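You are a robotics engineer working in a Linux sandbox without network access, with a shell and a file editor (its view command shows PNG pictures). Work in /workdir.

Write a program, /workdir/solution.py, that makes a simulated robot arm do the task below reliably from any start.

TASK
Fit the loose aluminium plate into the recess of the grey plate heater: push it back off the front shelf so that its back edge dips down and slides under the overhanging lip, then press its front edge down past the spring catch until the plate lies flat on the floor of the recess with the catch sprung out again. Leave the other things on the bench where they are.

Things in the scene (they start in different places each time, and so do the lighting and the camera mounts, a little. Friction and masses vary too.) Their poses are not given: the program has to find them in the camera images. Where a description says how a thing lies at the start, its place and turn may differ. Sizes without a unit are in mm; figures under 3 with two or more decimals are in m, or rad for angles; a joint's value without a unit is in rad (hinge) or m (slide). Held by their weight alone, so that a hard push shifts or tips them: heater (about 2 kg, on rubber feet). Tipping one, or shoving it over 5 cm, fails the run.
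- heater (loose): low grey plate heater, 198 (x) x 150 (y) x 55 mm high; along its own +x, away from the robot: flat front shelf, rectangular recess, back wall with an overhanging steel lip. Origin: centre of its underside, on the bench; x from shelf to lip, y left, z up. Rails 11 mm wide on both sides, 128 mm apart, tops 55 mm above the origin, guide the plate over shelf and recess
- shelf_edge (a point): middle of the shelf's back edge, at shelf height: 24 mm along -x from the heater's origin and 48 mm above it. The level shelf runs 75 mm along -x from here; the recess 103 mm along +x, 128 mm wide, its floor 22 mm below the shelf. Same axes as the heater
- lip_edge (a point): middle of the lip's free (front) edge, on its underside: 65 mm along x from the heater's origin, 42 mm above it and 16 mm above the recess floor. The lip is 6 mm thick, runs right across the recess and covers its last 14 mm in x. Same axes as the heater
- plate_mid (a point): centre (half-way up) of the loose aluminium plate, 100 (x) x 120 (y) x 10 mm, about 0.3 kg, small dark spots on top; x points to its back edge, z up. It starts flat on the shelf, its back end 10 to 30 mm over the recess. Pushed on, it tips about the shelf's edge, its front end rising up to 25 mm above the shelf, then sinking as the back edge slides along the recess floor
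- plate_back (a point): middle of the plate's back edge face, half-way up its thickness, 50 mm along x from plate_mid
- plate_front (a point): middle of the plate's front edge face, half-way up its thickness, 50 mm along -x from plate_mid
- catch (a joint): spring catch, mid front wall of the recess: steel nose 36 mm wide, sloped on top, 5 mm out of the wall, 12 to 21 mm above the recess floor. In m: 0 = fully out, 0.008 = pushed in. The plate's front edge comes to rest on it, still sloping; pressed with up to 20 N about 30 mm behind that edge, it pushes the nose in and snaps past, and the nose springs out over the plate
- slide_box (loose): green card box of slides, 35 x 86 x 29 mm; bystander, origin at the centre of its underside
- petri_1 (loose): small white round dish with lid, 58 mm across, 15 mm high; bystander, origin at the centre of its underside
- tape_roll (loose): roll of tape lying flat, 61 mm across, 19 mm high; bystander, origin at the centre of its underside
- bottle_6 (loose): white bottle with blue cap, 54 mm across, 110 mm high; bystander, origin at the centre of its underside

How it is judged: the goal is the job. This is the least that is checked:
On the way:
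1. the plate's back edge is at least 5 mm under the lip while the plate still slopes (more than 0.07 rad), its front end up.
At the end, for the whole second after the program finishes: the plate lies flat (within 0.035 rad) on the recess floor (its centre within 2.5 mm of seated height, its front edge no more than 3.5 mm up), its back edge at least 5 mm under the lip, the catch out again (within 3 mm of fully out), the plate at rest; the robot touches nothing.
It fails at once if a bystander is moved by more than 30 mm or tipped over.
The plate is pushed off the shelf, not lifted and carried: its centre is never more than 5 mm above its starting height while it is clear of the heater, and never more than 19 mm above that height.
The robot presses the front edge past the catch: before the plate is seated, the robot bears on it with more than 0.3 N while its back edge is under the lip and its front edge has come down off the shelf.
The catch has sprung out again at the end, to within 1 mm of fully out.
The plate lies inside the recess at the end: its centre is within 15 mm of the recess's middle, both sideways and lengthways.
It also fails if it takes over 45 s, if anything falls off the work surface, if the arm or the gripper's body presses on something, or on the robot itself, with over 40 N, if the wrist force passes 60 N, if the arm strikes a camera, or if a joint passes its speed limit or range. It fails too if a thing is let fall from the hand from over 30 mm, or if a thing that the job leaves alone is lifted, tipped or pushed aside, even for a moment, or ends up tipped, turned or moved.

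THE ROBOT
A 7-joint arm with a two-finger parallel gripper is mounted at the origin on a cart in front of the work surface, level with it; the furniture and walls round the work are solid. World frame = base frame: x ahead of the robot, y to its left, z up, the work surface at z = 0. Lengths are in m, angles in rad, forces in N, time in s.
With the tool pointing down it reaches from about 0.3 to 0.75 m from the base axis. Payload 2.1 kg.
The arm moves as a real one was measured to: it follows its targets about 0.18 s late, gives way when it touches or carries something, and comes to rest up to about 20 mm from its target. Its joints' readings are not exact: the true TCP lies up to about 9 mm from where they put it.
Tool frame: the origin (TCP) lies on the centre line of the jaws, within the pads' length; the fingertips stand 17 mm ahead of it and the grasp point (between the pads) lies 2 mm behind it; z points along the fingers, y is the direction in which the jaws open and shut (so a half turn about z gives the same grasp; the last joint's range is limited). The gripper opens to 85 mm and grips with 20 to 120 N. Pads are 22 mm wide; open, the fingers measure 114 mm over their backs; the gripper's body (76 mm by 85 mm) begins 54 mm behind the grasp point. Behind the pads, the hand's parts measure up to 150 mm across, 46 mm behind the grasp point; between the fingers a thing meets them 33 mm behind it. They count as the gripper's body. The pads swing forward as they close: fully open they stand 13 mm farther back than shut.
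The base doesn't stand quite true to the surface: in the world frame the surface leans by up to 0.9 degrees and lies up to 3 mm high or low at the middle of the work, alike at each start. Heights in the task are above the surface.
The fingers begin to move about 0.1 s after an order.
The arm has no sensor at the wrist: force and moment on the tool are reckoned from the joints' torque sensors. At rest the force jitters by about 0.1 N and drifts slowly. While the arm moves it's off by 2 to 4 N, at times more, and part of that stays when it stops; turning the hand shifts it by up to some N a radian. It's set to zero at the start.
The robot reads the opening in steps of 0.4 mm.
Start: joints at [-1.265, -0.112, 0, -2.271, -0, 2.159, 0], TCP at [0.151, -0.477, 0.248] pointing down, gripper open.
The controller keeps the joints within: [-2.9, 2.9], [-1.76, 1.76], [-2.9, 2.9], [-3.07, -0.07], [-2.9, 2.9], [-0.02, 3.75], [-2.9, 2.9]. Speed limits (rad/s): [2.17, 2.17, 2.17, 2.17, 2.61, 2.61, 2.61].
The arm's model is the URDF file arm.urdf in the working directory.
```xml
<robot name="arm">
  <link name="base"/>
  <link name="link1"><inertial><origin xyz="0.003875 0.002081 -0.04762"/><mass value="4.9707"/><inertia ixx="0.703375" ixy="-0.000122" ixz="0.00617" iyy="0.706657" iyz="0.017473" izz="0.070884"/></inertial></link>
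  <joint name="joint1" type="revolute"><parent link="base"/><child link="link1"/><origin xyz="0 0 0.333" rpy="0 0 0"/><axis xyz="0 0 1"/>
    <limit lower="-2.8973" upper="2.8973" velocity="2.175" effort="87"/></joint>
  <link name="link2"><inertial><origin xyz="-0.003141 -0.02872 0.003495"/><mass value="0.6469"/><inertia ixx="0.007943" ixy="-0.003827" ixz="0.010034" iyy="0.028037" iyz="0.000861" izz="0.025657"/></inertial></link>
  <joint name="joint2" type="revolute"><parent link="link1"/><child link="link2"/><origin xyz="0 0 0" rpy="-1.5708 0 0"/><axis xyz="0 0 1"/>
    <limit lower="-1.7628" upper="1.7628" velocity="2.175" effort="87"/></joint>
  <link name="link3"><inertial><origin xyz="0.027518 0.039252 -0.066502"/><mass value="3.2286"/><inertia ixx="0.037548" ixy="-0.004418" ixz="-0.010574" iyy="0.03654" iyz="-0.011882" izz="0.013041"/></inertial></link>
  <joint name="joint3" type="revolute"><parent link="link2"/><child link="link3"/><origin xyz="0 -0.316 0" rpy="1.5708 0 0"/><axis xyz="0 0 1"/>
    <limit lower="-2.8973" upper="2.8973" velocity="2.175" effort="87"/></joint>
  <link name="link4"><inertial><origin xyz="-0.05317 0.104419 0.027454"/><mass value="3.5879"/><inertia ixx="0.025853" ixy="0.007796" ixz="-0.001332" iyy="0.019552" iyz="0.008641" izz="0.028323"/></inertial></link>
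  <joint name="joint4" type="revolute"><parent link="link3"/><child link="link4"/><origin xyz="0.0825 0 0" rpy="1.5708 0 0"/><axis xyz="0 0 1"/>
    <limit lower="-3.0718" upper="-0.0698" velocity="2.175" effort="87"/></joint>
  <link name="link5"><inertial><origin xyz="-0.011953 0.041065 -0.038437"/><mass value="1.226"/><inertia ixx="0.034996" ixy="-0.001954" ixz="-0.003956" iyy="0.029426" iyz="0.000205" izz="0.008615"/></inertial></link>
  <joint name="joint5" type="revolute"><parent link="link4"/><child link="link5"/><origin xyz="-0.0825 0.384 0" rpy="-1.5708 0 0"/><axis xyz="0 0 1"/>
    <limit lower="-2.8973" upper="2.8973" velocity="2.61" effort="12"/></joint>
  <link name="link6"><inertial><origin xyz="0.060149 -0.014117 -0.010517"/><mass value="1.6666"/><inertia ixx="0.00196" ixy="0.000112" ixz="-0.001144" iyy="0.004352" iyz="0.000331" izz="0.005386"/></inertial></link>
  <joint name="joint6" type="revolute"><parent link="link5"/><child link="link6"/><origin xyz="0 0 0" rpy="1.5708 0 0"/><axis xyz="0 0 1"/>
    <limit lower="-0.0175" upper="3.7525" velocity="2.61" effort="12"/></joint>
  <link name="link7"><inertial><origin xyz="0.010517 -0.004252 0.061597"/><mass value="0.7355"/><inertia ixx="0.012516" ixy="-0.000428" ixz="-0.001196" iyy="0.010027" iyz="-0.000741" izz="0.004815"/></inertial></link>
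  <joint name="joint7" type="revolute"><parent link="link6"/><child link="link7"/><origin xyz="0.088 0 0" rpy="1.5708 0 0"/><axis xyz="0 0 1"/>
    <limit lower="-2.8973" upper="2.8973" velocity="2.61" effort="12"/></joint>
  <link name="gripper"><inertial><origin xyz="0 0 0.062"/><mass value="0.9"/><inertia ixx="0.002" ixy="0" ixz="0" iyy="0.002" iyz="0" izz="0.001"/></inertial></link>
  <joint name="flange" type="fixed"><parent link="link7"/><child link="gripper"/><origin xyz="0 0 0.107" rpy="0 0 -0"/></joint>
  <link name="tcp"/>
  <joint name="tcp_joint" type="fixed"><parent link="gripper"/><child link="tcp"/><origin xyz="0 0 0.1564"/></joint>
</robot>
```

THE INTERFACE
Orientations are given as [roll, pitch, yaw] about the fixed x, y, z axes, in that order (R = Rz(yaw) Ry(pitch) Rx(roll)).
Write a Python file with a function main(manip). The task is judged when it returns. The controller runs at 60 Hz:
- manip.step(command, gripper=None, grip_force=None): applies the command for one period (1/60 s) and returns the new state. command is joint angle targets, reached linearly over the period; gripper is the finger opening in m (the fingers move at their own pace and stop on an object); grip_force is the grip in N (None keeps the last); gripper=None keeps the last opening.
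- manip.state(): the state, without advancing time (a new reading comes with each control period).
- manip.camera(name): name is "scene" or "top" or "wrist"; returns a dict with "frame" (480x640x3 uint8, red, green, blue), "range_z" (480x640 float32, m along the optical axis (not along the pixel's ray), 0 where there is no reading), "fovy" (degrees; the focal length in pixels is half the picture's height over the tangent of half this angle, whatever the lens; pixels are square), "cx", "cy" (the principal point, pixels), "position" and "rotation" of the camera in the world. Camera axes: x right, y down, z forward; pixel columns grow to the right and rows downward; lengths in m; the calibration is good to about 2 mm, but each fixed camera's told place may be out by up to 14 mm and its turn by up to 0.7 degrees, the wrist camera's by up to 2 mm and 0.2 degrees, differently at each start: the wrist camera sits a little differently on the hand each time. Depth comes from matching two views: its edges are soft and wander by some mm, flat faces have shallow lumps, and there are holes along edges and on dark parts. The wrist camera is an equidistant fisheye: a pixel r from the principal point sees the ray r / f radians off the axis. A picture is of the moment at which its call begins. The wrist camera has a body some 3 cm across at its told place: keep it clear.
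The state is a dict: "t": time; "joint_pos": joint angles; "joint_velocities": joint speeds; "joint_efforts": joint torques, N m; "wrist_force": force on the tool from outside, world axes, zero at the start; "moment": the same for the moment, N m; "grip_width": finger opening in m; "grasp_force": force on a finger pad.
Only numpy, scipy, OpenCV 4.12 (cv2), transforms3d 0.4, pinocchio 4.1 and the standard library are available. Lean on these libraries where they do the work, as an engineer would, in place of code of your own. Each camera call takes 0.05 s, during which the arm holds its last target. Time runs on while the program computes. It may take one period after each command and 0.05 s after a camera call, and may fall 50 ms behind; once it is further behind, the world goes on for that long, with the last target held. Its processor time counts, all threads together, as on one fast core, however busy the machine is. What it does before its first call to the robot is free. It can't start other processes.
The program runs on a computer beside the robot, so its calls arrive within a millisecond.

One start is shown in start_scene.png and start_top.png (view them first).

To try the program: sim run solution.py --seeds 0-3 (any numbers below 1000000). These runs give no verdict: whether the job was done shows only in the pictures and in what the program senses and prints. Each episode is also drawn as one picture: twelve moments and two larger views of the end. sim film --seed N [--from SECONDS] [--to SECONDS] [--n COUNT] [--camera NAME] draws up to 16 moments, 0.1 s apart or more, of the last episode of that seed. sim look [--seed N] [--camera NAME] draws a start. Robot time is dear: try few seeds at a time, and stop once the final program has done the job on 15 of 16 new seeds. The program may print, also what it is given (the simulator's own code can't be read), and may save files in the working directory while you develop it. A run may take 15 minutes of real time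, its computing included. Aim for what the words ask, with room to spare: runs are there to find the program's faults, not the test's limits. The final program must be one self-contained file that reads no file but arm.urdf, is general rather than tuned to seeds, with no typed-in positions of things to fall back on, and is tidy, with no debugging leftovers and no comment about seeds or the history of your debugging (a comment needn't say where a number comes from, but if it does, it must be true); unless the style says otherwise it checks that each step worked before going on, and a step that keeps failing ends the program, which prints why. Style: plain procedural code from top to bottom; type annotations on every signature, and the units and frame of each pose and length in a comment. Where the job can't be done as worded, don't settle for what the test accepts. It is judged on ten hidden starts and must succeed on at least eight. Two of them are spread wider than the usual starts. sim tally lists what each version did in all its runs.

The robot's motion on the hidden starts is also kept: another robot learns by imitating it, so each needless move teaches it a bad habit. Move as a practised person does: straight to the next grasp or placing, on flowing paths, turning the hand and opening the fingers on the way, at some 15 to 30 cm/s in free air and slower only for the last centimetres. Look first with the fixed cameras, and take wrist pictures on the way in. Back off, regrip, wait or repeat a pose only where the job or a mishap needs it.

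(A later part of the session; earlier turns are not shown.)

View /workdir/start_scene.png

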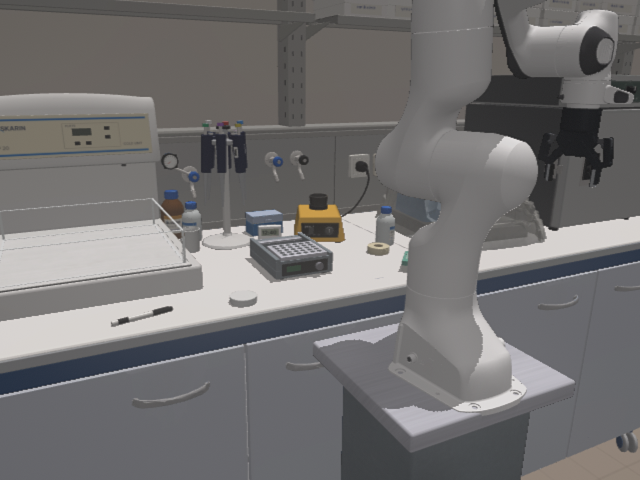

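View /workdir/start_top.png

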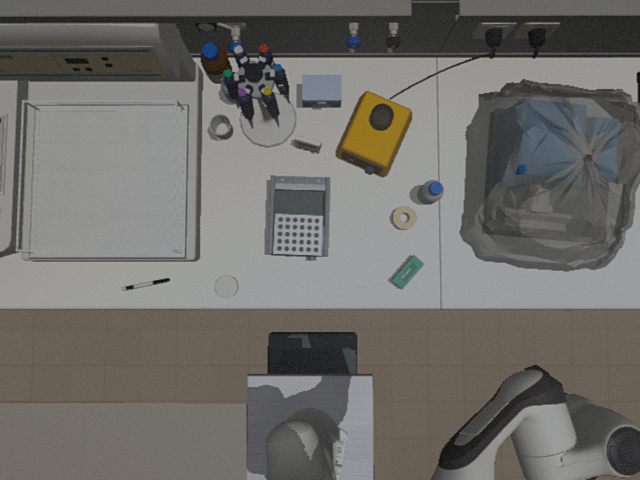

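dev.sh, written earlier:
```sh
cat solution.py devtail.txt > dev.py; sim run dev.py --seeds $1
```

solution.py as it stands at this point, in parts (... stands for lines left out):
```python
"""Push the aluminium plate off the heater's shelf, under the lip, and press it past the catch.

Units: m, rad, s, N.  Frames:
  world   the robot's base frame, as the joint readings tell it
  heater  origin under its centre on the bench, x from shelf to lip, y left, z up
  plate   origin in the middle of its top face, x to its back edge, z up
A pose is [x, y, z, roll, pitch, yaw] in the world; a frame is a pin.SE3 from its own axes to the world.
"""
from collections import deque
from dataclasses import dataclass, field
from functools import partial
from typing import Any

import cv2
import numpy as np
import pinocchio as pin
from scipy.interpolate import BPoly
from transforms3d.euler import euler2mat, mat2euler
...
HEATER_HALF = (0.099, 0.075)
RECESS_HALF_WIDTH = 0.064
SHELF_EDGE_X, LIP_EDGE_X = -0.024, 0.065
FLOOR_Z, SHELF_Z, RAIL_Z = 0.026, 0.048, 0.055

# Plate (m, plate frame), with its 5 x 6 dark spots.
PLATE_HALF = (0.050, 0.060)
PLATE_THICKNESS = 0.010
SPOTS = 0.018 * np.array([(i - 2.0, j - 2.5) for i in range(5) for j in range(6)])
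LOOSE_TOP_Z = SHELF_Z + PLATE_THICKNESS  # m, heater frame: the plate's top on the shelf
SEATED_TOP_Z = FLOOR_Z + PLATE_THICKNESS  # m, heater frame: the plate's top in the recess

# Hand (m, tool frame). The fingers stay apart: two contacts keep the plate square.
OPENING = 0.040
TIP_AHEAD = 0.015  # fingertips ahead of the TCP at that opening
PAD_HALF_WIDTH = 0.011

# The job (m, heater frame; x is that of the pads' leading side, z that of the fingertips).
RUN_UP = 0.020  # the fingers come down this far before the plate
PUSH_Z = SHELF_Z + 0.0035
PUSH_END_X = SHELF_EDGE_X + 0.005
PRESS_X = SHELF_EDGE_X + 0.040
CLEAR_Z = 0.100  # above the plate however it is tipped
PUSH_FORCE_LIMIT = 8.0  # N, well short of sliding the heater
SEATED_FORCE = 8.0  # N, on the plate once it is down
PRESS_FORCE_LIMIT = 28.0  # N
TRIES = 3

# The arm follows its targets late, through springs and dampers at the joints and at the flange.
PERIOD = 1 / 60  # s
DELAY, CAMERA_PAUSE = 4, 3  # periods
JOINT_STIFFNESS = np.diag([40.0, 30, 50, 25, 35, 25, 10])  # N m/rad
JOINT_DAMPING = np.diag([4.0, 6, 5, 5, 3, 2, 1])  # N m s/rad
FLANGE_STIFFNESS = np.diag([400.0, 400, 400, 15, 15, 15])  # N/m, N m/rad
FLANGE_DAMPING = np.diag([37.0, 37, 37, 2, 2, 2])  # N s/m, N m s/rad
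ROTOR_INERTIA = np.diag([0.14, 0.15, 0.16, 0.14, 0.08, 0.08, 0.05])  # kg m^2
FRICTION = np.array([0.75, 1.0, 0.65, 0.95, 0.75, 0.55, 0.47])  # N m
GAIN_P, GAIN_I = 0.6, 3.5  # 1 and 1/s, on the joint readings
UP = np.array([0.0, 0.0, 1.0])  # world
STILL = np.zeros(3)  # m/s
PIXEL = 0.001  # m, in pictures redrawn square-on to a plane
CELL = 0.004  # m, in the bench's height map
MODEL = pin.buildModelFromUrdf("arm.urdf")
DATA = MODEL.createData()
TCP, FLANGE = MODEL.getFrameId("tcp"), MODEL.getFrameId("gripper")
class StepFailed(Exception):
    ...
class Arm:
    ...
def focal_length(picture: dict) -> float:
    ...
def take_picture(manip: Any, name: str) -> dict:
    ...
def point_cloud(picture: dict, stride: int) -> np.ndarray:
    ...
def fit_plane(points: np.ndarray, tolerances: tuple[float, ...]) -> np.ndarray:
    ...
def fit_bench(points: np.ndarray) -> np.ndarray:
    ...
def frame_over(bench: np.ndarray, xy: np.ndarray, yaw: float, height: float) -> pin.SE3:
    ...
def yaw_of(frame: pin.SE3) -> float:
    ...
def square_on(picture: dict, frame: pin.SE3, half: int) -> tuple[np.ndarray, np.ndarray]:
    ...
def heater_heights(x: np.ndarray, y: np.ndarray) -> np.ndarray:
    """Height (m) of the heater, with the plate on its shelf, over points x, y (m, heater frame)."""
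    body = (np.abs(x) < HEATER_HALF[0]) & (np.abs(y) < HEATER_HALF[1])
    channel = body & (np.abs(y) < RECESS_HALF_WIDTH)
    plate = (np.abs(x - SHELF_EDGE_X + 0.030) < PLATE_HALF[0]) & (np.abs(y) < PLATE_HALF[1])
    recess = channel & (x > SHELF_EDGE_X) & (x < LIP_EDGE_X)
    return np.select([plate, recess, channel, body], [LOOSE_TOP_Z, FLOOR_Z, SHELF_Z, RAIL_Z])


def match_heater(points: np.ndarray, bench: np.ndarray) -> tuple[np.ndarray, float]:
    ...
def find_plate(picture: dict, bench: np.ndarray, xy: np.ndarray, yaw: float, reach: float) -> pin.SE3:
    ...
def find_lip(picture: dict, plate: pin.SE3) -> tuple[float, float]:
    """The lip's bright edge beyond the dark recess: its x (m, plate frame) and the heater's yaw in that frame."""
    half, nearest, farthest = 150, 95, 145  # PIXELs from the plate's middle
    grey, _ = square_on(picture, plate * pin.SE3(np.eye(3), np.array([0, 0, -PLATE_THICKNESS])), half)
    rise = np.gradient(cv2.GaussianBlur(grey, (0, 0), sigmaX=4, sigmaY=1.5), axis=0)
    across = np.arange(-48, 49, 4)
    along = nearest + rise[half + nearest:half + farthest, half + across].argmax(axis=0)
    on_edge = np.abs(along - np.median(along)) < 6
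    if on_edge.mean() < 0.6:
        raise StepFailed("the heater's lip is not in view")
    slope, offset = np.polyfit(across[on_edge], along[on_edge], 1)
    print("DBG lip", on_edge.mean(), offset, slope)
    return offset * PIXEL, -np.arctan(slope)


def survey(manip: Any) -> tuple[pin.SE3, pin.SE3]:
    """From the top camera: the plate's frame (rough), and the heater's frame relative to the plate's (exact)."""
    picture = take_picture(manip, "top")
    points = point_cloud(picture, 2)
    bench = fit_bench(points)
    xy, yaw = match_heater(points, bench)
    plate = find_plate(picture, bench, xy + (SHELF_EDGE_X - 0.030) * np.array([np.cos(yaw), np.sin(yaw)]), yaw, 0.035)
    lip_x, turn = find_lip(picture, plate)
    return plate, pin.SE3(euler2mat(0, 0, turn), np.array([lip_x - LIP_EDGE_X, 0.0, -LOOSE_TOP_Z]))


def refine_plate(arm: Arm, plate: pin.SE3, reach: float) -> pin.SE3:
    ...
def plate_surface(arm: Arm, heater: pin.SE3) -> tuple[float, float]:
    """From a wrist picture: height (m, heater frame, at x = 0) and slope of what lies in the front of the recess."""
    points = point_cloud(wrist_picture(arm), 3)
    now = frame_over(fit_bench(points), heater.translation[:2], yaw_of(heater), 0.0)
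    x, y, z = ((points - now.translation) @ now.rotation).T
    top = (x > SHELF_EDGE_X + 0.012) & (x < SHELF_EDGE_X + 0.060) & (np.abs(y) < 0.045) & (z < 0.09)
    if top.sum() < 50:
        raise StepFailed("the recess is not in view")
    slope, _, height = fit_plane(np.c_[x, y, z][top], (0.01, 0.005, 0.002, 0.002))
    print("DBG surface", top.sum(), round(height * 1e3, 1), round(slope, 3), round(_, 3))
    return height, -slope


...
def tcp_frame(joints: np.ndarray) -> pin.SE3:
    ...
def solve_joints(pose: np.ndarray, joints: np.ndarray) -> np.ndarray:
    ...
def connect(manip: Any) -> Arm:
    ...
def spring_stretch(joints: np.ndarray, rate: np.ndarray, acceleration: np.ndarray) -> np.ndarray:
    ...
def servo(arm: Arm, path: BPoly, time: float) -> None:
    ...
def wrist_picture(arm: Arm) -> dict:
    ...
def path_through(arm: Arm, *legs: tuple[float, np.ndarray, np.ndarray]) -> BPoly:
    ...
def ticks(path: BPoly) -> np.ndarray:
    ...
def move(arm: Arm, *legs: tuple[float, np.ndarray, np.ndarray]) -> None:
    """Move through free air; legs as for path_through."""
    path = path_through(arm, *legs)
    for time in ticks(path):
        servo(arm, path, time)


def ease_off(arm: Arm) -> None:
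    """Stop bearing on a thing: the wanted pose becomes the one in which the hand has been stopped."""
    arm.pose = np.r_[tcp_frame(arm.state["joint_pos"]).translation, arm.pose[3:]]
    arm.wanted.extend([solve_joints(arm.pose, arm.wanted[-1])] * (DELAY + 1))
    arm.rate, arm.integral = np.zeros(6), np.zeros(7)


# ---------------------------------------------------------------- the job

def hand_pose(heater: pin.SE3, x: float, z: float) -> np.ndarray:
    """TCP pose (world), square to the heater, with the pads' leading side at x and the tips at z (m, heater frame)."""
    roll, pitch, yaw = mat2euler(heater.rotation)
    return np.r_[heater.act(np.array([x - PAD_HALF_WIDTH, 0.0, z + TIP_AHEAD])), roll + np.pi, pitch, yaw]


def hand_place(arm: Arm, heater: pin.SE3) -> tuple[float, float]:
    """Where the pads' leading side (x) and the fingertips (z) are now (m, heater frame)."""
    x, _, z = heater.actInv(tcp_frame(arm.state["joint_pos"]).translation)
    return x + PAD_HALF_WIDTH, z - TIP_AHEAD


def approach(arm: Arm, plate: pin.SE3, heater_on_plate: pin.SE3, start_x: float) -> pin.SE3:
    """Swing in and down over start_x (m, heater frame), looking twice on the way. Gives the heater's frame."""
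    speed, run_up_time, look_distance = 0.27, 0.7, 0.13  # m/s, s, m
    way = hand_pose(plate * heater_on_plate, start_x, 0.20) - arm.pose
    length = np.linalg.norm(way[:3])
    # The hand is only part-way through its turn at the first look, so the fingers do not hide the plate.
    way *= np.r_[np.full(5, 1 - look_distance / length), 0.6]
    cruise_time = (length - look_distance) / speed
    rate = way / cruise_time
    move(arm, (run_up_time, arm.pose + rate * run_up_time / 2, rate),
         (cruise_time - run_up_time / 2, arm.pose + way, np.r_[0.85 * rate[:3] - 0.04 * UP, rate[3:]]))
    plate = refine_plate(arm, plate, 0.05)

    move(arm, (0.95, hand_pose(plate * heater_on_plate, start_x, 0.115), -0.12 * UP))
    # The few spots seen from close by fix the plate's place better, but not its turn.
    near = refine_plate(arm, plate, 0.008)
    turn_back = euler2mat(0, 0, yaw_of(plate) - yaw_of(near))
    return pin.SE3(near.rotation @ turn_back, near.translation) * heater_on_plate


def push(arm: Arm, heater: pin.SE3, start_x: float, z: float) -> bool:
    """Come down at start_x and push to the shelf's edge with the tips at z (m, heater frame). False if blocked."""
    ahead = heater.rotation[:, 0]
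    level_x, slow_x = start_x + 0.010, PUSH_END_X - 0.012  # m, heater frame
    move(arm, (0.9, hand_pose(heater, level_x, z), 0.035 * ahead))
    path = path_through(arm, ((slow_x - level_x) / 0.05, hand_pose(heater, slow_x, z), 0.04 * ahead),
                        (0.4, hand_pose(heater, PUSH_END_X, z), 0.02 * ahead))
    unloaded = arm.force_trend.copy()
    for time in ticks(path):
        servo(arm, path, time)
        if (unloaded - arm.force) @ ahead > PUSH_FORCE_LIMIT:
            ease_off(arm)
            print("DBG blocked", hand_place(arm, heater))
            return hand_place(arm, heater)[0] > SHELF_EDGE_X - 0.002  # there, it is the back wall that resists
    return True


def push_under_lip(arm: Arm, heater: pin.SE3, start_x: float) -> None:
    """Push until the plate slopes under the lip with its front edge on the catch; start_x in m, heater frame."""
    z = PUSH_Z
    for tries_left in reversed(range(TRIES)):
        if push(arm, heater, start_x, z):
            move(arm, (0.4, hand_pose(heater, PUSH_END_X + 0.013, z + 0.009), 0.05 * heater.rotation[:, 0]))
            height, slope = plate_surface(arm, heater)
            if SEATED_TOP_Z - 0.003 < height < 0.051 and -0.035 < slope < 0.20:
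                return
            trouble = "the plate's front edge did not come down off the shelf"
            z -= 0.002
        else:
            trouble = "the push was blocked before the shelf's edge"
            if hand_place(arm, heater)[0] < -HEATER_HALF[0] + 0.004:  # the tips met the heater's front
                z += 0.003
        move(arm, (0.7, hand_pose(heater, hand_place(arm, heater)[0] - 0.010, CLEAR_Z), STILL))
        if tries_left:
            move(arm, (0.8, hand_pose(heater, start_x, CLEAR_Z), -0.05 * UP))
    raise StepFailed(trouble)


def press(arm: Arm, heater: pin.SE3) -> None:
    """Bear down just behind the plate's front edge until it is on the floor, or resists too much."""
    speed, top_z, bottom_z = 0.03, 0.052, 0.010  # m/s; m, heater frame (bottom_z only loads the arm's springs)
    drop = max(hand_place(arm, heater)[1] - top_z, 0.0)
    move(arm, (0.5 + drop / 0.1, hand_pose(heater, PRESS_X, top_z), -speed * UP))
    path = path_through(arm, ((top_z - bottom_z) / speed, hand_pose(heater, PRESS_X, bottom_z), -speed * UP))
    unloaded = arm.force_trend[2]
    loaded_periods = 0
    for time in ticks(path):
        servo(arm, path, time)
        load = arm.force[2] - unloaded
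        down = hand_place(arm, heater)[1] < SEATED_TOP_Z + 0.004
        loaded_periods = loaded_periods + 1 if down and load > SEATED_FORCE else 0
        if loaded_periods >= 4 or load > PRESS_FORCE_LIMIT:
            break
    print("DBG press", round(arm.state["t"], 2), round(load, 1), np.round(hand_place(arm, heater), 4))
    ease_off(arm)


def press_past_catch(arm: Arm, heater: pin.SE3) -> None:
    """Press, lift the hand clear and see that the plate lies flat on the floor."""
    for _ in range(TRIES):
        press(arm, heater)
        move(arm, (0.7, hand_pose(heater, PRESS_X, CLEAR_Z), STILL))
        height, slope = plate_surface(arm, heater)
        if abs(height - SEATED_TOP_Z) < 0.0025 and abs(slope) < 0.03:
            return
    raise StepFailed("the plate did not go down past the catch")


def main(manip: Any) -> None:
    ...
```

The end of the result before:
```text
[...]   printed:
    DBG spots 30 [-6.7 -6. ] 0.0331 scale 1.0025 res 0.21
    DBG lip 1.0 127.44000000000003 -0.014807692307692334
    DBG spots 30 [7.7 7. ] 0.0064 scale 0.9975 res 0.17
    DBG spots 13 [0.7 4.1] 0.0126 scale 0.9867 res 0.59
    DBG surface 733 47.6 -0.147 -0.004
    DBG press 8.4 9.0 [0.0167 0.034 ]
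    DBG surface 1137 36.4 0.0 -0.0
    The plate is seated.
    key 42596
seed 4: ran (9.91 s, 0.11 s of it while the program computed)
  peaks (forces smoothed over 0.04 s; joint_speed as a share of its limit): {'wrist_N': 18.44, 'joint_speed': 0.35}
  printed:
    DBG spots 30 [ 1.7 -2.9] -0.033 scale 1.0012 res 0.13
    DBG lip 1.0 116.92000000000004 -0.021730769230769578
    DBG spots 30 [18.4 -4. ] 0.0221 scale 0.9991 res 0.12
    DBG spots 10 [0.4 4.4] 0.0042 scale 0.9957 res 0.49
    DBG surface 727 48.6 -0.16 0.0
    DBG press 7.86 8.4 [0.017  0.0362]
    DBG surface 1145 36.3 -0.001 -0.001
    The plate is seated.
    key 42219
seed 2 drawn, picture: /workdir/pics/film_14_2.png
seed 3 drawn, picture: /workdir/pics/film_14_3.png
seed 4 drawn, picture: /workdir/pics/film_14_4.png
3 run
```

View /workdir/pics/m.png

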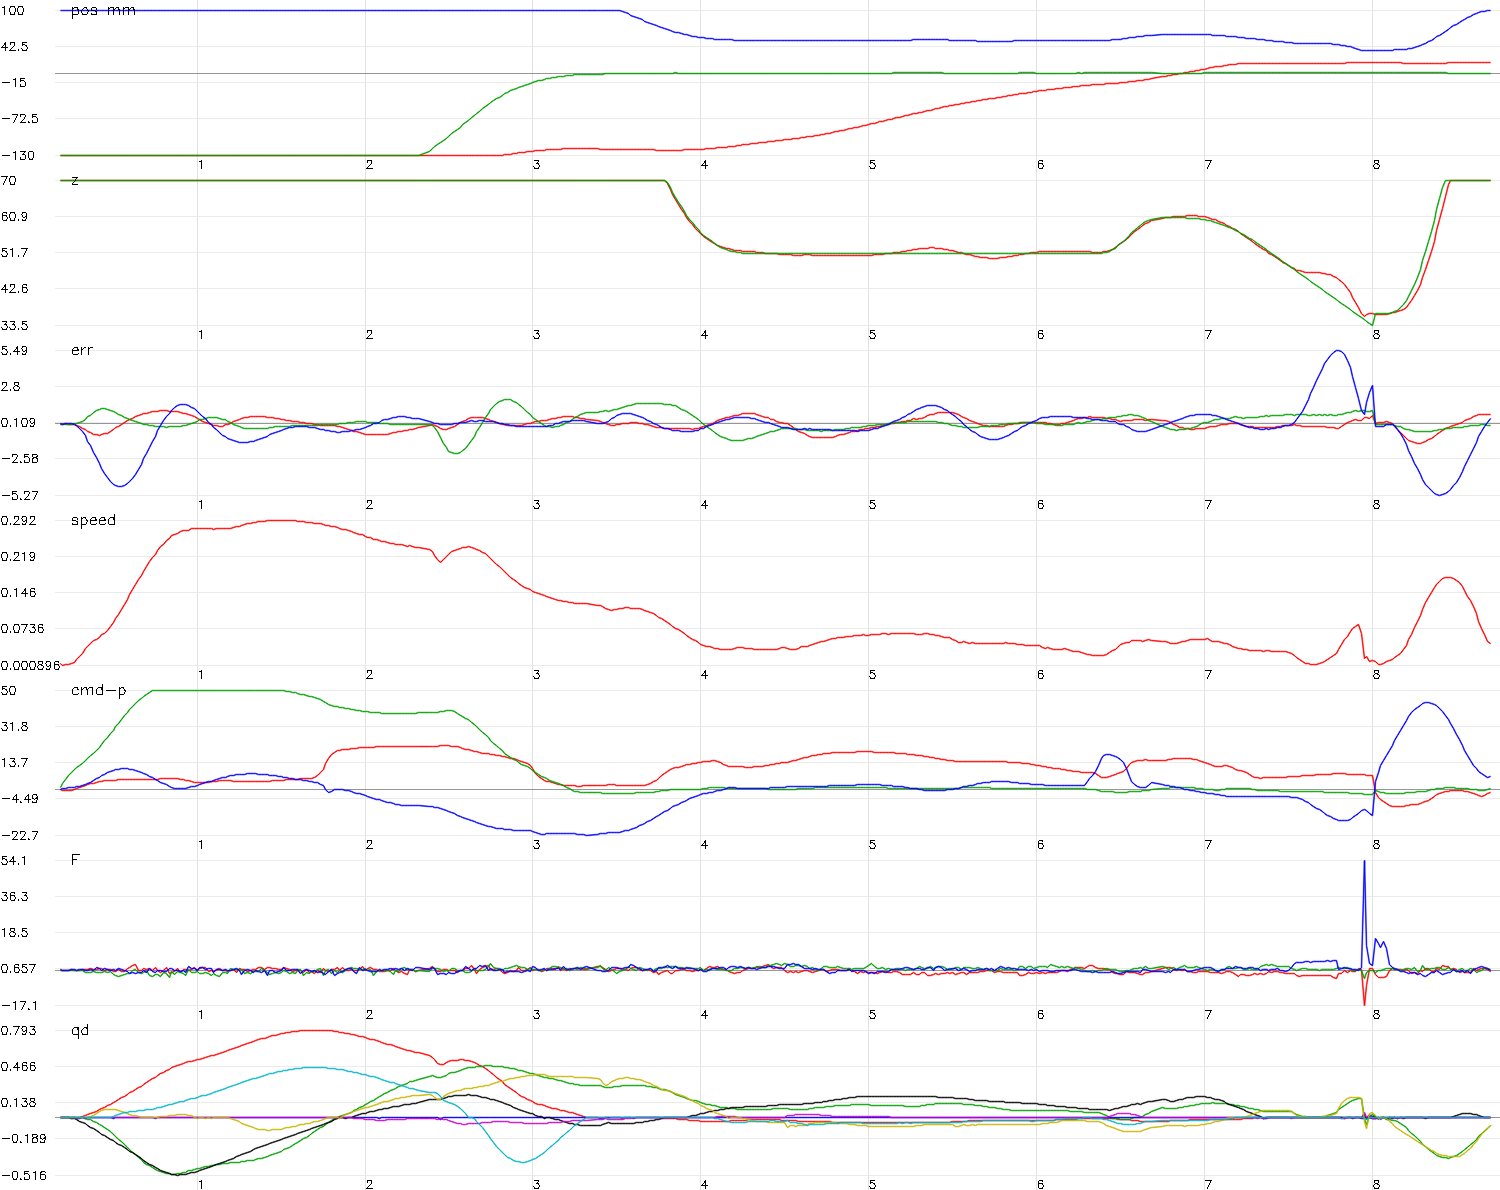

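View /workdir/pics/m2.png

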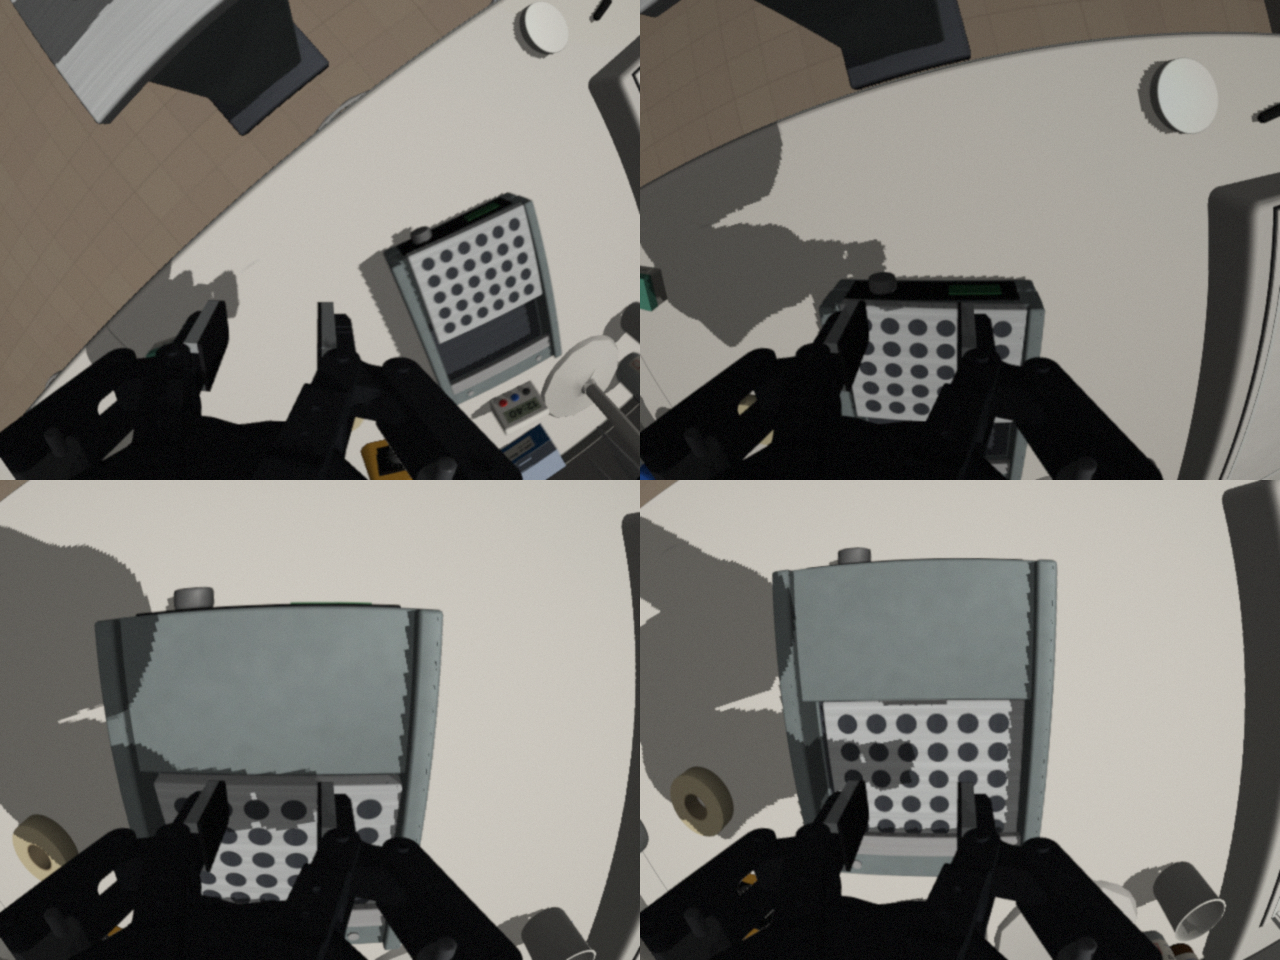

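```bash
cd /workdir; cat > pr.py <<'E'
import sys,pickle
from solution import *
for k in sys.argv[1:]:
  d=pickle.load(open(f'd/r_{k}.pkl','rb'));L=d['log'];H=pin.SE3(d['heater']);print(k);zp=0
  for l in L[-80:-36]:
    z=H.actInv(tcp_frame(l[1]['joint_pos']).translation)[2]-TIP_AHEAD;print(f"{l[1]['t']:.2f} z{z*1e3:5.1f} ref{(H.actInv(l[2])[2]-TIP_AHEAD)*1e3:5.1f} v{(z-zp)*6e4:5.0f} F{l[1]['wrist_force'][2]:5.1f}");zp=z
E
paste <(python3 pr.py 41163) <(python3 pr.py 42596) <(python3 pr.py 42219)
```

```text
41163	42596	42219
7.38 z 51.6 ref 52.0 v 3097 F  0.0	7.78 z 48.5 ref 48.5 v 2910 F -2.3	7.24 z 49.4 ref 49.5 v 2966 F  1.3
7.40 z 51.2 ref 51.5 v  -28 F  0.4	7.80 z 48.1 ref 48.0 v  -27 F -1.9	7.26 z 49.0 ref 49.0 v  -26 F  2.9
7.42 z 50.7 ref 51.0 v  -29 F  0.4	7.82 z 47.6 ref 47.5 v  -27 F -1.6	7.28 z 48.6 ref 48.5 v  -24 F  3.8
7.43 z 50.2 ref 50.5 v  -27 F  0.6	7.83 z 47.1 ref 47.0 v  -29 F -2.0	7.29 z 48.3 ref 48.0 v  -19 F  3.8
7.45 z 49.8 ref 50.0 v  -28 F -0.3	7.85 z 46.7 ref 46.5 v  -27 F -1.4	7.31 z 48.0 ref 47.5 v  -16 F  3.9
7.47 z 49.3 ref 49.5 v  -27 F -0.2	7.87 z 46.2 ref 46.0 v  -26 F -1.6	7.33 z 47.8 ref 47.0 v  -13 F  3.9
7.48 z 48.9 ref 49.0 v  -27 F -0.6	7.88 z 45.7 ref 45.5 v  -28 F -1.6	7.34 z 47.6 ref 46.5 v  -11 F  3.9
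7.50 z 48.4 ref 48.5 v  -27 F -0.3	7.90 z 45.3 ref 45.0 v  -27 F  0.6	7.36 z 47.5 ref 46.0 v   -8 F  4.0
7.52 z 48.0 ref 48.0 v  -27 F  1.3	7.92 z 44.9 ref 44.5 v  -22 F  0.8	7.38 z 47.4 ref 45.5 v   -6 F  4.2
7.53 z 47.6 ref 47.5 v  -22 F  3.1	7.93 z 44.6 ref 44.0 v  -17 F  1.6	7.39 z 47.2 ref 45.0 v   -8 F  4.1
7.55 z 47.3 ref 47.0 v  -19 F  3.5	7.95 z 44.4 ref 43.5 v  -14 F  1.5	7.41 z 47.1 ref 44.5 v   -7 F  4.0
7.57 z 47.1 ref 46.5 v  -12 F  3.6	7.97 z 44.2 ref 43.0 v  -12 F  1.3	7.42 z 47.0 ref 44.0 v   -9 F  4.2
7.58 z 46.9 ref 46.0 v  -10 F  3.7	7.98 z 44.1 ref 42.5 v   -8 F  1.3	7.44 z 46.8 ref 43.5 v   -8 F  4.2
7.60 z 46.8 ref 45.5 v   -5 F  4.1	8.00 z 43.9 ref 42.0 v  -10 F  1.4	7.46 z 46.6 ref 43.0 v  -12 F  4.0
7.62 z 46.8 ref 45.0 v   -3 F  4.1	8.02 z 43.8 ref 41.5 v   -6 F  2.0	7.47 z 46.4 ref 42.5 v  -12 F  3.9
7.63 z 46.7 ref 44.5 v   -3 F  3.9	8.03 z 43.7 ref 41.0 v   -8 F  2.3	7.49 z 46.2 ref 42.0 v  -16 F  3.6
7.65 z 46.7 ref 44.0 v   -0 F  4.1	8.05 z 43.6 ref 40.5 v   -5 F -0.6	7.51 z 45.9 ref 41.5 v  -18 F  3.7
7.67 z 46.7 ref 43.5 v   -1 F  4.1	8.07 z 43.3 ref 40.0 v  -16 F -0.5	7.53 z 45.4 ref 41.0 v  -27 F  0.5
7.68 z 46.7 ref 43.0 v   -2 F  4.3	8.08 z 43.0 ref 39.5 v  -17 F -0.6	7.54 z 44.9 ref 40.5 v  -29 F  0.3
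7.70 z 46.6 ref 42.5 v   -5 F  4.1	8.10 z 42.6 ref 39.0 v  -27 F -1.0	7.56 z 44.3 ref 40.0 v  -37 F  1.3
7.72 z 46.5 ref 42.0 v   -5 F  4.1	8.12 z 42.1 ref 38.5 v  -31 F -0.4	7.58 z 43.5 ref 39.5 v  -47 F  0.1
7.73 z 46.3 ref 41.5 v  -12 F  4.4	8.13 z 41.4 ref 38.0 v  -39 F -1.2	7.59 z 42.7 ref 39.0 v  -53 F -0.2
7.75 z 46.1 ref 41.0 v  -12 F  4.4	8.15 z 40.7 ref 37.5 v  -44 F -2.2	7.61 z 41.7 ref 38.5 v  -59 F -0.6
7.77 z 45.8 ref 40.5 v  -18 F  4.8	8.17 z 39.9 ref 37.0 v  -49 F -2.3	7.62 z 40.6 ref 38.0 v  -62 F -0.5
7.78 z 45.4 ref 40.0 v  -22 F  4.6	8.18 z 39.0 ref 36.5 v  -53 F -2.2	7.64 z 39.5 ref 37.5 v  -69 F  0.2
7.80 z 45.0 ref 39.5 v  -26 F  0.2	8.20 z 38.0 ref 36.0 v  -60 F -2.3	7.66 z 38.3 ref 37.0 v  -71 F -0.8
7.82 z 44.4 ref 39.0 v  -36 F  0.6	8.22 z 37.0 ref 35.5 v  -61 F -2.7	7.67 z 37.1 ref 36.5 v  -76 F -1.3
7.83 z 43.6 ref 38.5 v  -46 F  1.3	8.23 z 35.9 ref 35.0 v  -62 F -2.2	7.69 z 35.9 ref 36.0 v  -70 F 54.9
7.85 z 42.7 ref 38.0 v  -54 F  0.8	8.25 z 34.8 ref 34.5 v  -66 F -2.2	7.71 z 36.2 ref 35.5 v   17 F 15.1
7.87 z 41.7 ref 37.5 v  -62 F  0.9	8.27 z 33.8 ref 34.0 v  -61 F 39.7	7.72 z 36.4 ref 35.0 v   14 F  0.9
7.88 z 40.5 ref 37.0 v  -72 F  0.3	8.28 z 34.0 ref 33.5 v    9 F  9.8	7.74 z 36.5 ref 34.5 v    4 F  0.1
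7.90 z 39.2 ref 36.5 v  -76 F  0.0	8.30 z 34.2 ref 33.0 v   15 F  0.8	7.76 z 36.3 ref 34.0 v  -13 F  6.4
7.92 z 37.9 ref 36.0 v  -81 F -0.0	8.32 z 34.3 ref 32.5 v    4 F -0.2	7.78 z 36.2 ref 33.5 v   -3 F 11.4
7.93 z 36.5 ref 35.5 v  -84 F  1.1	8.33 z 34.2 ref 32.0 v   -8 F  1.6	7.79 z 36.2 ref 33.0 v    2 F  7.5
7.95 z 35.7 ref 35.0 v  -44 F 53.7	8.35 z 34.0 ref 31.5 v   -8 F 10.5	7.81 z 36.2 ref 32.5 v   -0 F  9.6
7.97 z 36.1 ref 34.5 v   23 F 11.7	8.37 z 34.0 ref 31.0 v    0 F  6.0	7.83 z 36.2 ref 32.0 v   -1 F  8.8
7.98 z 36.3 ref 34.0 v   11 F  3.4	8.38 z 34.1 ref 30.5 v    2 F  7.7	7.84 z 36.2 ref 31.5 v    1 F  8.4
8.00 z 36.3 ref 33.5 v    1 F  2.4	8.40 z 34.0 ref 30.0 v   -1 F  8.1	7.86 z 36.2 ref 31.0 v   -1 F  9.7
8.02 z 36.1 ref 36.3 v  -13 F 15.3	8.42 z 34.0 ref 34.0 v   -0 F  6.3	7.88 z 36.2 ref 36.2 v    1 F  8.9
8.03 z 36.1 ref 36.3 v    0 F 13.0	8.43 z 34.0 ref 34.0 v    0 F  8.2	7.89 z 36.2 ref 36.2 v   -1 F  9.2
8.05 z 36.1 ref 36.3 v    1 F 11.2	8.45 z 34.0 ref 34.0 v   -1 F  7.8	7.91 z 36.2 ref 36.2 v   -2 F 10.5
8.07 z 36.1 ref 36.3 v    1 F 13.7	8.47 z 34.0 ref 34.0 v   -1 F  7.8	7.92 z 36.2 ref 36.2 v   -1 F 11.0
8.08 z 36.3 ref 36.3 v    7 F 10.7	8.48 z 34.1 ref 34.0 v    3 F  7.9	7.94 z 36.3 ref 36.2 v    6 F  9.8
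8.10 z 36.4 ref 36.4 v    7 F  2.9	8.50 z 34.2 ref 34.1 v   11 F  1.1	7.96 z 36.4 ref 36.3 v    9 F  1.2
```

```bash
cd /workdir; cat > edit2.py <<'EOF'
s=open('solution.py').read()
a=s.index('def ease_off');b=s.index('# ---------------------------------------------------------------- the job')
s=s[:a]+'''def ease_off(arm: Arm, integral: np.ndarray) -> None:
    """Stop bearing on a thing: want the hand where it now is, with the servo's integral (rad) from before the touch."""
    arm.pose = np.r_[tcp_frame(arm.state["joint_pos"]).translation, arm.pose[3:]]
    arm.wanted.extend([solve_joints(arm.pose, arm.wanted[-1])] * (DELAY + 1))
    arm.rate, arm.integral = np.zeros(6), integral.copy()


'''+s[b:]
s=s.replace("    unloaded = arm.force_trend.copy()\n","    unloaded, integral = arm.force_trend.copy(), arm.integral.copy()\n").replace("            ease_off(arm)\n","            ease_off(arm, integral)\n")
a=s.index('def press(');b=s.index('def press_past_catch')
s=s[:a]+'''def pressing_path(arm: Arm, heater: pin.SE3) -> BPoly:
    """Straight down at the pressing speed, aimed below the floor so that the arm's springs build up the force."""
    goal = hand_pose(heater, PRESS_X, FLOOR_Z - 0.016)
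    return path_through(arm, ((arm.pose[2] - goal[2]) / PRESS_SPEED, goal, -PRESS_SPEED * UP))


def press(arm: Arm, heater: pin.SE3) -> None:
    """Bear down just behind the plate's front edge until it is on the floor, or resists too much."""
    z = hand_place(arm, heater)[1]  # m, heater frame
    move(arm, (0.5 + max(z - PUSH_Z, 0.0) / 0.1, hand_pose(heater, PRESS_X, PUSH_Z), -PRESS_SPEED * UP))
    unloaded, integral = arm.force_trend[2], arm.integral.copy()

    # Load the catch until it gives way, then let the load off so that the plate is not slammed down.
    path = pressing_path(arm, heater)
    for time in ticks(path):
        servo(arm, path, time)
        last_z, z = z, hand_place(arm, heater)[1]
        held_back = tcp_frame(arm.state["joint_pos"]).translation[2] - tcp_frame(arm.wanted[0]).translation[2]  # m
        giving_way = held_back > 0.0025 and (last_z - z) / PERIOD > 0.6 * PRESS_SPEED
        if giving_way or z < SEATED_TOP_Z + 0.004:
            break
        if arm.force[2] - unloaded > PRESS_FORCE_LIMIT:
            ease_off(arm, integral)
            return
    print("DBG catch", round(arm.state["t"], 2), round(arm.force[2] - unloaded, 1), round(z, 4), round(held_back, 4))
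    ease_off(arm, integral)

    arm.rate[:3] = -PRESS_SPEED * UP
    path = pressing_path(arm, heater)
    for time in ticks(path):
        servo(arm, path, time)
        down = hand_place(arm, heater)[1] < SEATED_TOP_Z + 0.004
        if arm.force[2] - unloaded > (SEATED_FORCE if down else PRESS_FORCE_LIMIT):
            break
    print("DBG press", round(arm.state["t"], 2), round(arm.force[2] - unloaded, 1), np.round(hand_place(arm, heater), 4))
    ease_off(arm, integral)


'''+s[b:]
s=s.replace("PUSH_FORCE_LIMIT = 8.0","PRESS_SPEED = 0.025  # m/s\nPUSH_FORCE_LIMIT = 8.0")
open('solution.py','w').write(s)
EOF
python3 edit2.py; python3 off.py 1 && bash dev.sh 5-8 | grep -v "DBG lip"
```

```text
DBG catch 7.78 0.0 0.04 0.0
DBG press 8.98 0.0 [0.016 0.012]
The plate is seated.
seed 5: ran (13.73 s, 0.12 s of it while the program computed)
  peaks (forces smoothed over 0.04 s; joint_speed as a share of its limit): {'wrist_N': 13.12, 'joint_speed': 0.36}
  printed:
    DBG spots 30 [-4.6 -3.5] -0.0152 scale 1.0005 res 0.13
    DBG spots 30 [ 8.7 -1.2] 0.0182 scale 1.0081 res 0.25
    DBG spots 12 [-0.4  3. ] 0.0127 scale 0.9878 res 0.59
    DBG blocked (np.float64(-0.09637773465922796), np.float64(0.050873211907373775))
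    DBG surface 723 48.1 -0.147 0.002
    DBG catch 11.1 5.9 0.0475 0.0047
    DBG press 11.68 9.7 [0.0161 0.0374]
    DBG surface 1165 36.6 -0.001 -0.001
    The plate is seated.
    key 39912
seed 6: ran (10.02 s, 0.12 s of it while the program computed)
  peaks (forces smoothed over 0.04 s; joint_speed as a share of its limit): {'wrist_N': 9.74, 'joint_speed': 0.35}
  printed:
    DBG spots 30 [ 5.8 -0.8] 0.017 scale 1.0013 res 0.12
    DBG spots 30 [9.  1.5] 0.0063 scale 1.0058 res 0.19
    DBG spots 14 [0.9 4.5] 0.0137 scale 0.9936 res 0.54
    DBG surface 731 47.8 -0.147 -0.001
    DBG catch 7.4 4.9 0.0439 0.004
    DBG press 7.97 9.5 [0.016  0.0346]
    DBG surface 1183 36.6 -0.004 -0.0
    The plate is seated.
    key 40336
seed 7: ran (11.07 s, 0.12 s of it while the program computed)
  peaks (forces smoothed over 0.04 s; joint_speed as a share of its limit): {'wrist_N': 13.34, 'joint_speed': 0.37}
  printed:
    DBG spots 29 [-6.1  0.1] 0.0025 scale 1.0012 res 0.17
    DBG spots 30 [8.1 0. ] 0.0084 scale 1.0077 res 0.25
    DBG spots 12 [-0.4  2.3] 0.0051 scale 1.0025 res 0.26
    DBG surface 739 48.9 -0.162 -0.0
    DBG catch 8.17 3.1 0.0464 0.005
    DBG press 9.02 8.2 [0.016  0.0357]
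    DBG surface 1158 36.6 -0.003 0.002
    The plate is seated.
    key 41767
seed 8: ran (10.55 s, 0.12 s of it while the program computed)
  peaks (forces smoothed over 0.04 s; joint_speed as a share of its limit): {'wrist_N': 10.57, 'joint_speed': 0.36}
  printed:
    DBG spots 30 [-0.1 -0.8] 0.0009 scale 1.0013 res 0.13
    DBG spots 30 [9.3 2.1] 0.0141 scale 1.0022 res 0.13
    DBG spots 13 [0.3 2.5] 0.0117 scale 0.9953 res 0.58
    DBG surface 738 48.9 -0.162 -0.001
    DBG catch 7.72 6.2 0.0469 0.0048
    DBG press 8.5 8.1 [0.0164 0.036 ]
    DBG surface 1189 36.5 -0.005 0.001
    The plate is seated.
    key 39781
seed 5 drawn, picture: /workdir/pics/film_18_5.png
seed 6 drawn, picture: /workdir/pics/film_18_6.png
seed 7 drawn, picture: /workdir/pics/film_18_7.png
seed 8 drawn, picture: /workdir/pics/film_18_8.png
4 run
```

```bash
cd /workdir; cat > bias.py <<'E'
import sys,pickle,glob,io,contextlib
from solution import *
for fn in sorted(glob.glob('d/r_[0-9]*.pkl')):
  d=pickle.load(open(fn,'rb'))
  if d['heater'] is None: continue
  H=pin.SE3(d['heater']);W=[({**c,'fisheye':True},s) for n,c,s in d['pics'] if n=='wrist'];o=[]
  for c,s in W[1:]:
    b=fit_bench(point_cloud(c,4));p=tcp_frame(s['joint_pos']).translation;o.append(b[:2]@p[:2]+b[2])
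  c=W[2][0];b=fit_bench(point_cloud(c,4));g,_=square_on(c,frame_over(b,H.translation[:2],yaw_of(H),.048),120)
  pr=abs(np.gradient(g[:,90:150].mean(1)));xs=np.arange(-120,121)
  c=W[-1][0];b=fit_bench(point_cloud(c,4));g,_=square_on(c,frame_over(b,H.translation[:2],yaw_of(H),.048),120);pr2=np.gradient(np.log(g[:,[70,75,80,160,165,170]]).mean(1))
  zmin=[tcp_frame(l[1]['joint_pos']).translation[2] for l in d['log']];zmin=np.sort(zmin)[4]
  print(fn,'bench under tcp',np.round(np.array(o)*1e3,1),'front',xs[10+pr[10:35].argmax()],'shelf edge',xs[88+pr2[88:104].argmax()],'tip ahead',round((zmin-o[0]-.036)*1e3,1))
E
python3 bias.py
```

```text
d/r_39781.pkl bench under tcp [0.1 0.2 0.2] front -102 shelf edge -25 tip ahead 17.3
d/r_39912.pkl bench under tcp [-1.7 -1.  -1.1] front -104 shelf edge -26 tip ahead 19.9
d/r_40336.pkl bench under tcp [1.5 1.8 1.8] front -103 shelf edge -26 tip ahead 16.7
d/r_41163.pkl bench under tcp [-0.4  0.1  0.2] front -103 shelf edge -25 tip ahead 18.4
d/r_41767.pkl bench under tcp [-1.1 -0.3 -0.4] front -104 shelf edge -26 tip ahead 18.5
d/r_41836.pkl bench under tcp [0.9 0.6 0.9] front -102 shelf edge -24 tip ahead 16.2
d/r_42219.pkl bench under tcp [-0.2  0.1  0.2] front -102 shelf edge -25 tip ahead 18.7
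d/r_42596.pkl bench under tcp [1.4 1.5 1.6] front -102 shelf edge -26 tip ahead 16.0
```

```bash
cd /workdir; cat > edit3.py <<'EOF'
import re
s=open('solution.py').read()
def rep(a,b):
    global s
    assert a in s,a
    s=s.replace(a,b)
rep("TIP_AHEAD = 0.015  # fingertips ahead of the TCP at that opening","TIP_AHEAD = 0.017  # fingertips ahead of the TCP")
rep("PUSH_Z = SHELF_Z + 0.0035","PUSH_Z = SHELF_Z + PLATE_THICKNESS / 2")
rep("CLEAR_Z = 0.100","DOWN_Z = SEATED_TOP_Z + 0.005  # fingertips below this have brought the plate past the catch's slope\nCLEAR_Z = 0.100")
s=s.replace("< SEATED_TOP_Z + 0.004","< DOWN_Z")
a=s.index('def hand_pose');b=s.index('def approach')
s=s[:a]+'''def heater_pose(plate: pin.SE3, heater_on_plate: pin.SE3, hand_x: float) -> np.ndarray:
    """The heater's pose (world), its z being the bench's height under a hand at hand_x (m, heater frame).

    Errors in the joint readings tilt the camera's view of the bench. That tilt tells how to hold the hand
    square, but heights are only right straight below the hand, so the hand's paths are laid level.
    """
    frame = plate * heater_on_plate
    x, y, _ = frame.act(np.array([0.0, 0.0, LOOSE_TOP_Z]))
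    z = frame.act(np.array([hand_x - PAD_HALF_WIDTH, 0.0, 0.0]))[2]
    return np.r_[x, y, z, mat2euler(frame.rotation)]


def forward(heater: np.ndarray) -> np.ndarray:
    """The level direction (world) from shelf to lip of the heater at this pose (world)."""
    return np.array([np.cos(heater[5]), np.sin(heater[5]), 0.0])


def hand_pose(heater: np.ndarray, x: float, z: float) -> np.ndarray:
    """TCP pose (world), square to the heater, with the pads' leading side at x and the tips at z (m, heater frame)."""
    return heater + np.r_[(x - PAD_HALF_WIDTH) * forward(heater) + (z + TIP_AHEAD) * UP, np.pi, 0.0, 0.0]


def hand_place(arm: Arm, heater: np.ndarray) -> tuple[float, float]:
    """Where the pads' leading side (x) and the fingertips (z) are now (m, heater frame)."""
    offset = tcp_frame(arm.state["joint_pos"]).translation - heater[:3]
    return offset @ forward(heater) + PAD_HALF_WIDTH, offset[2] - TIP_AHEAD


'''+s[b:]
rep("heater: pin.SE3","heater: np.ndarray")
rep("heater.rotation[:, 0]","forward(heater)")
rep("heater.translation[:2], yaw_of(heater)","heater[:2], heater[5]")
rep("hand_pose(plate * heater_on_plate, start_x,","hand_pose(heater_pose(plate, heater_on_plate, start_x), start_x,")
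rep("start_x: float) -> pin.SE3:","start_x: float) -> np.ndarray:")
rep("Gives the heater's frame.","Gives the heater's pose (world).")
rep("return pin.SE3(near.rotation @ turn_back, near.translation) * heater_on_plate","return heater_pose(pin.SE3(near.rotation @ turn_back, near.translation), heater_on_plate, start_x)")
rep("A pose is [x, y, z, roll, pitch, yaw] in the world; a frame is a pin.SE3 from its own axes to the world.","A pose is [x, y, z, roll, pitch, yaw] in the world; a frame is a pin.SE3 from its own axes to the world.\nAn argument named heater is the heater's pose, one named plate is the plate's frame, and one named\nbench is the bench's plane z = a x + b y + c (m, world).")
rep("the plate's frame (rough), and the heater's frame relative to the plate's (exact).","the plate's frame (roughly), and the heater's frame relative to the plate's.")
rep("            if SEATED_TOP_Z - 0.003 < height < 0.051 and -0.035 < slope < 0.20:","            if SEATED_TOP_Z - 0.003 < height < ON_CATCH_TOP_Z and -0.035 < slope < ON_CATCH_SLOPE:")
rep("\n# Hand (m","ON_CATCH_TOP_Z, ON_CATCH_SLOPE = 0.051, 0.20  # m, heater frame, at x = 0, and m/m: upper limits off the shelf\n\n# Hand (m")
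rep("SPOTS = 0.018","START_X = SHELF_EDGE_X + 0.020 - PLATE_HALF[0]  # m, heater frame: the plate's middle when 20 mm over the recess\nSPOTS = 0.018")
rep("x - SHELF_EDGE_X + 0.030","x - START_X");rep("(SHELF_EDGE_X - 0.030) *","START_X *")
s=s.replace("START_X","LOOSE_X")
rep("half, nearest, farthest = 150, 95, 145","half, nearest, farthest = 150, 95, 145")
open('solution.py','w').write(s)
EOF
python3 edit3.py
sed -i 's/arm.manip.heater=r;/arm.manip.heater=pin.SE3(euler2mat(0,0,r[5]),r[:3].copy());/' devtail.txt
python3 off.py 1 && bash dev.sh 5-5 && bash dev.sh 9-12 | grep -v "DBG lip"
```

```text
DBG catch 7.82 0.0 0.0406 0.0
DBG press 9.05 0.0 [0.016 0.012]
The plate is seated.
seed 5: ran (10.45 s, 0.12 s of it while the program computed)
  peaks (forces smoothed over 0.04 s; joint_speed as a share of its limit): {'wrist_N': 9.95, 'joint_speed': 0.36}
  printed:
    DBG spots 30 [-4.6 -3.5] -0.0152 scale 1.0005 res 0.13
    DBG lip 1.0 128.04000000000008 -0.022692307692307716
    DBG spots 30 [ 8.7 -1.3] 0.0184 scale 1.0071 res 0.22
    DBG spots 11 [-0.1  2.9] 0.0005 scale 0.9854 res 0.76
    DBG surface 750 48.2 -0.149 -0.003
    DBG catch 7.82 3.6 0.0487 0.0047
    DBG press 8.4 8.5 [0.0162 0.0387]
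    DBG surface 1202 36.7 -0.003 -0.001
    The plate is seated.
    key 39912
seed 5 drawn, picture: /workdir/pics/film_19_5.png
1 run
seed 9: ran (9.8 s, 0.12 s of it while the program computed)
  peaks (forces smoothed over 0.04 s; joint_speed as a share of its limit): {'wrist_N': 10.52, 'joint_speed': 0.31}
  printed:
    DBG spots 30 [-0.7  3.4] 0.0238 scale 1.0041 res 0.18
    DBG spots 30 [-12.9  -7.1] 0.0207 scale 0.9978 res 0.12
    DBG spots 14 [2.4 2.2] 0.0014 scale 0.9868 res 0.52
    DBG surface 760 47.9 -0.148 -0.0
    DBG catch 7.18 3.3 0.0441 0.0039
    DBG press 7.75 8.6 [0.0166 0.0346]
    DBG surface 1180 36.3 0.001 0.0
    The plate is seated.
    key 40178
seed 10: ran (10.54 s, 0.11 s of it while the program computed)
  peaks (forces smoothed over 0.04 s; joint_speed as a share of its limit): {'wrist_N': 10.62, 'joint_speed': 0.4}
  printed:
    DBG spots 30 [-2.5 -3.1] 0.0011 scale 0.9989 res 0.12
    DBG spots 30 [11.1 -7.7] 0.0138 scale 1.0029 res 0.28
    DBG spots 13 [0.4 5.2] 0.0001 scale 1.0026 res 0.63
    DBG surface 754 48.9 -0.159 0.001
    DBG catch 7.91 3.1 0.0472 0.0041
    DBG press 8.49 9.2 [0.0162 0.0371]
    DBG surface 1215 36.4 0.003 0.001
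    The plate is seated.
    key 41233
seed 11: ran (10.24 s, 0.12 s of it while the program computed)
  peaks (forces smoothed over 0.04 s; joint_speed as a share of its limit): {'wrist_N': 9.76, 'joint_speed': 0.35}
  printed:
    DBG spots 30 [-4.   0.9] -0.0004 scale 0.999 res 0.11
    DBG spots 30 [24.9  5.7] 0.0137 scale 0.9998 res 0.09
    DBG spots 13 [-0.  4.] 0.002 scale 1.0062 res 0.72
    DBG surface 766 49.2 -0.159 0.004
    DBG catch 7.61 4.9 0.0479 0.0044
    DBG press 8.19 9.1 [0.0162 0.0371]
    DBG surface 1217 36.4 -0.0 0.002
    The plate is seated.
    key 39568
seed 12: ran (11.15 s, 0.12 s of it while the program computed)
  peaks (forces smoothed over 0.04 s; joint_speed as a share of its limit): {'wrist_N': 9.94, 'joint_speed': 0.38}
  printed:
    DBG spots 30 [-0.8 -8. ] 0.0348 scale 0.996 res 0.19
    DBG spots 30 [ 8.8 -9.3] 0.0179 scale 0.9942 res 0.19
    DBG spots 13 [-1.2  3.6] 0.0105 scale 1.0073 res 0.63
    DBG surface 755 49.0 -0.158 0.003
    DBG catch 8.32 4.7 0.0453 0.0052
    DBG press 9.1 8.1 [0.0162 0.0341]
    DBG surface 1215 36.3 -0.001 0.0
    The plate is seated.
    key 39949
seed 9 drawn, picture: /workdir/pics/film_23_9.png
seed 10 drawn, picture: /workdir/pics/film_23_10.png
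seed 11 drawn, picture: /workdir/pics/film_23_11.png
seed 12 drawn, picture: /workdir/pics/film_23_12.png
4 run
```

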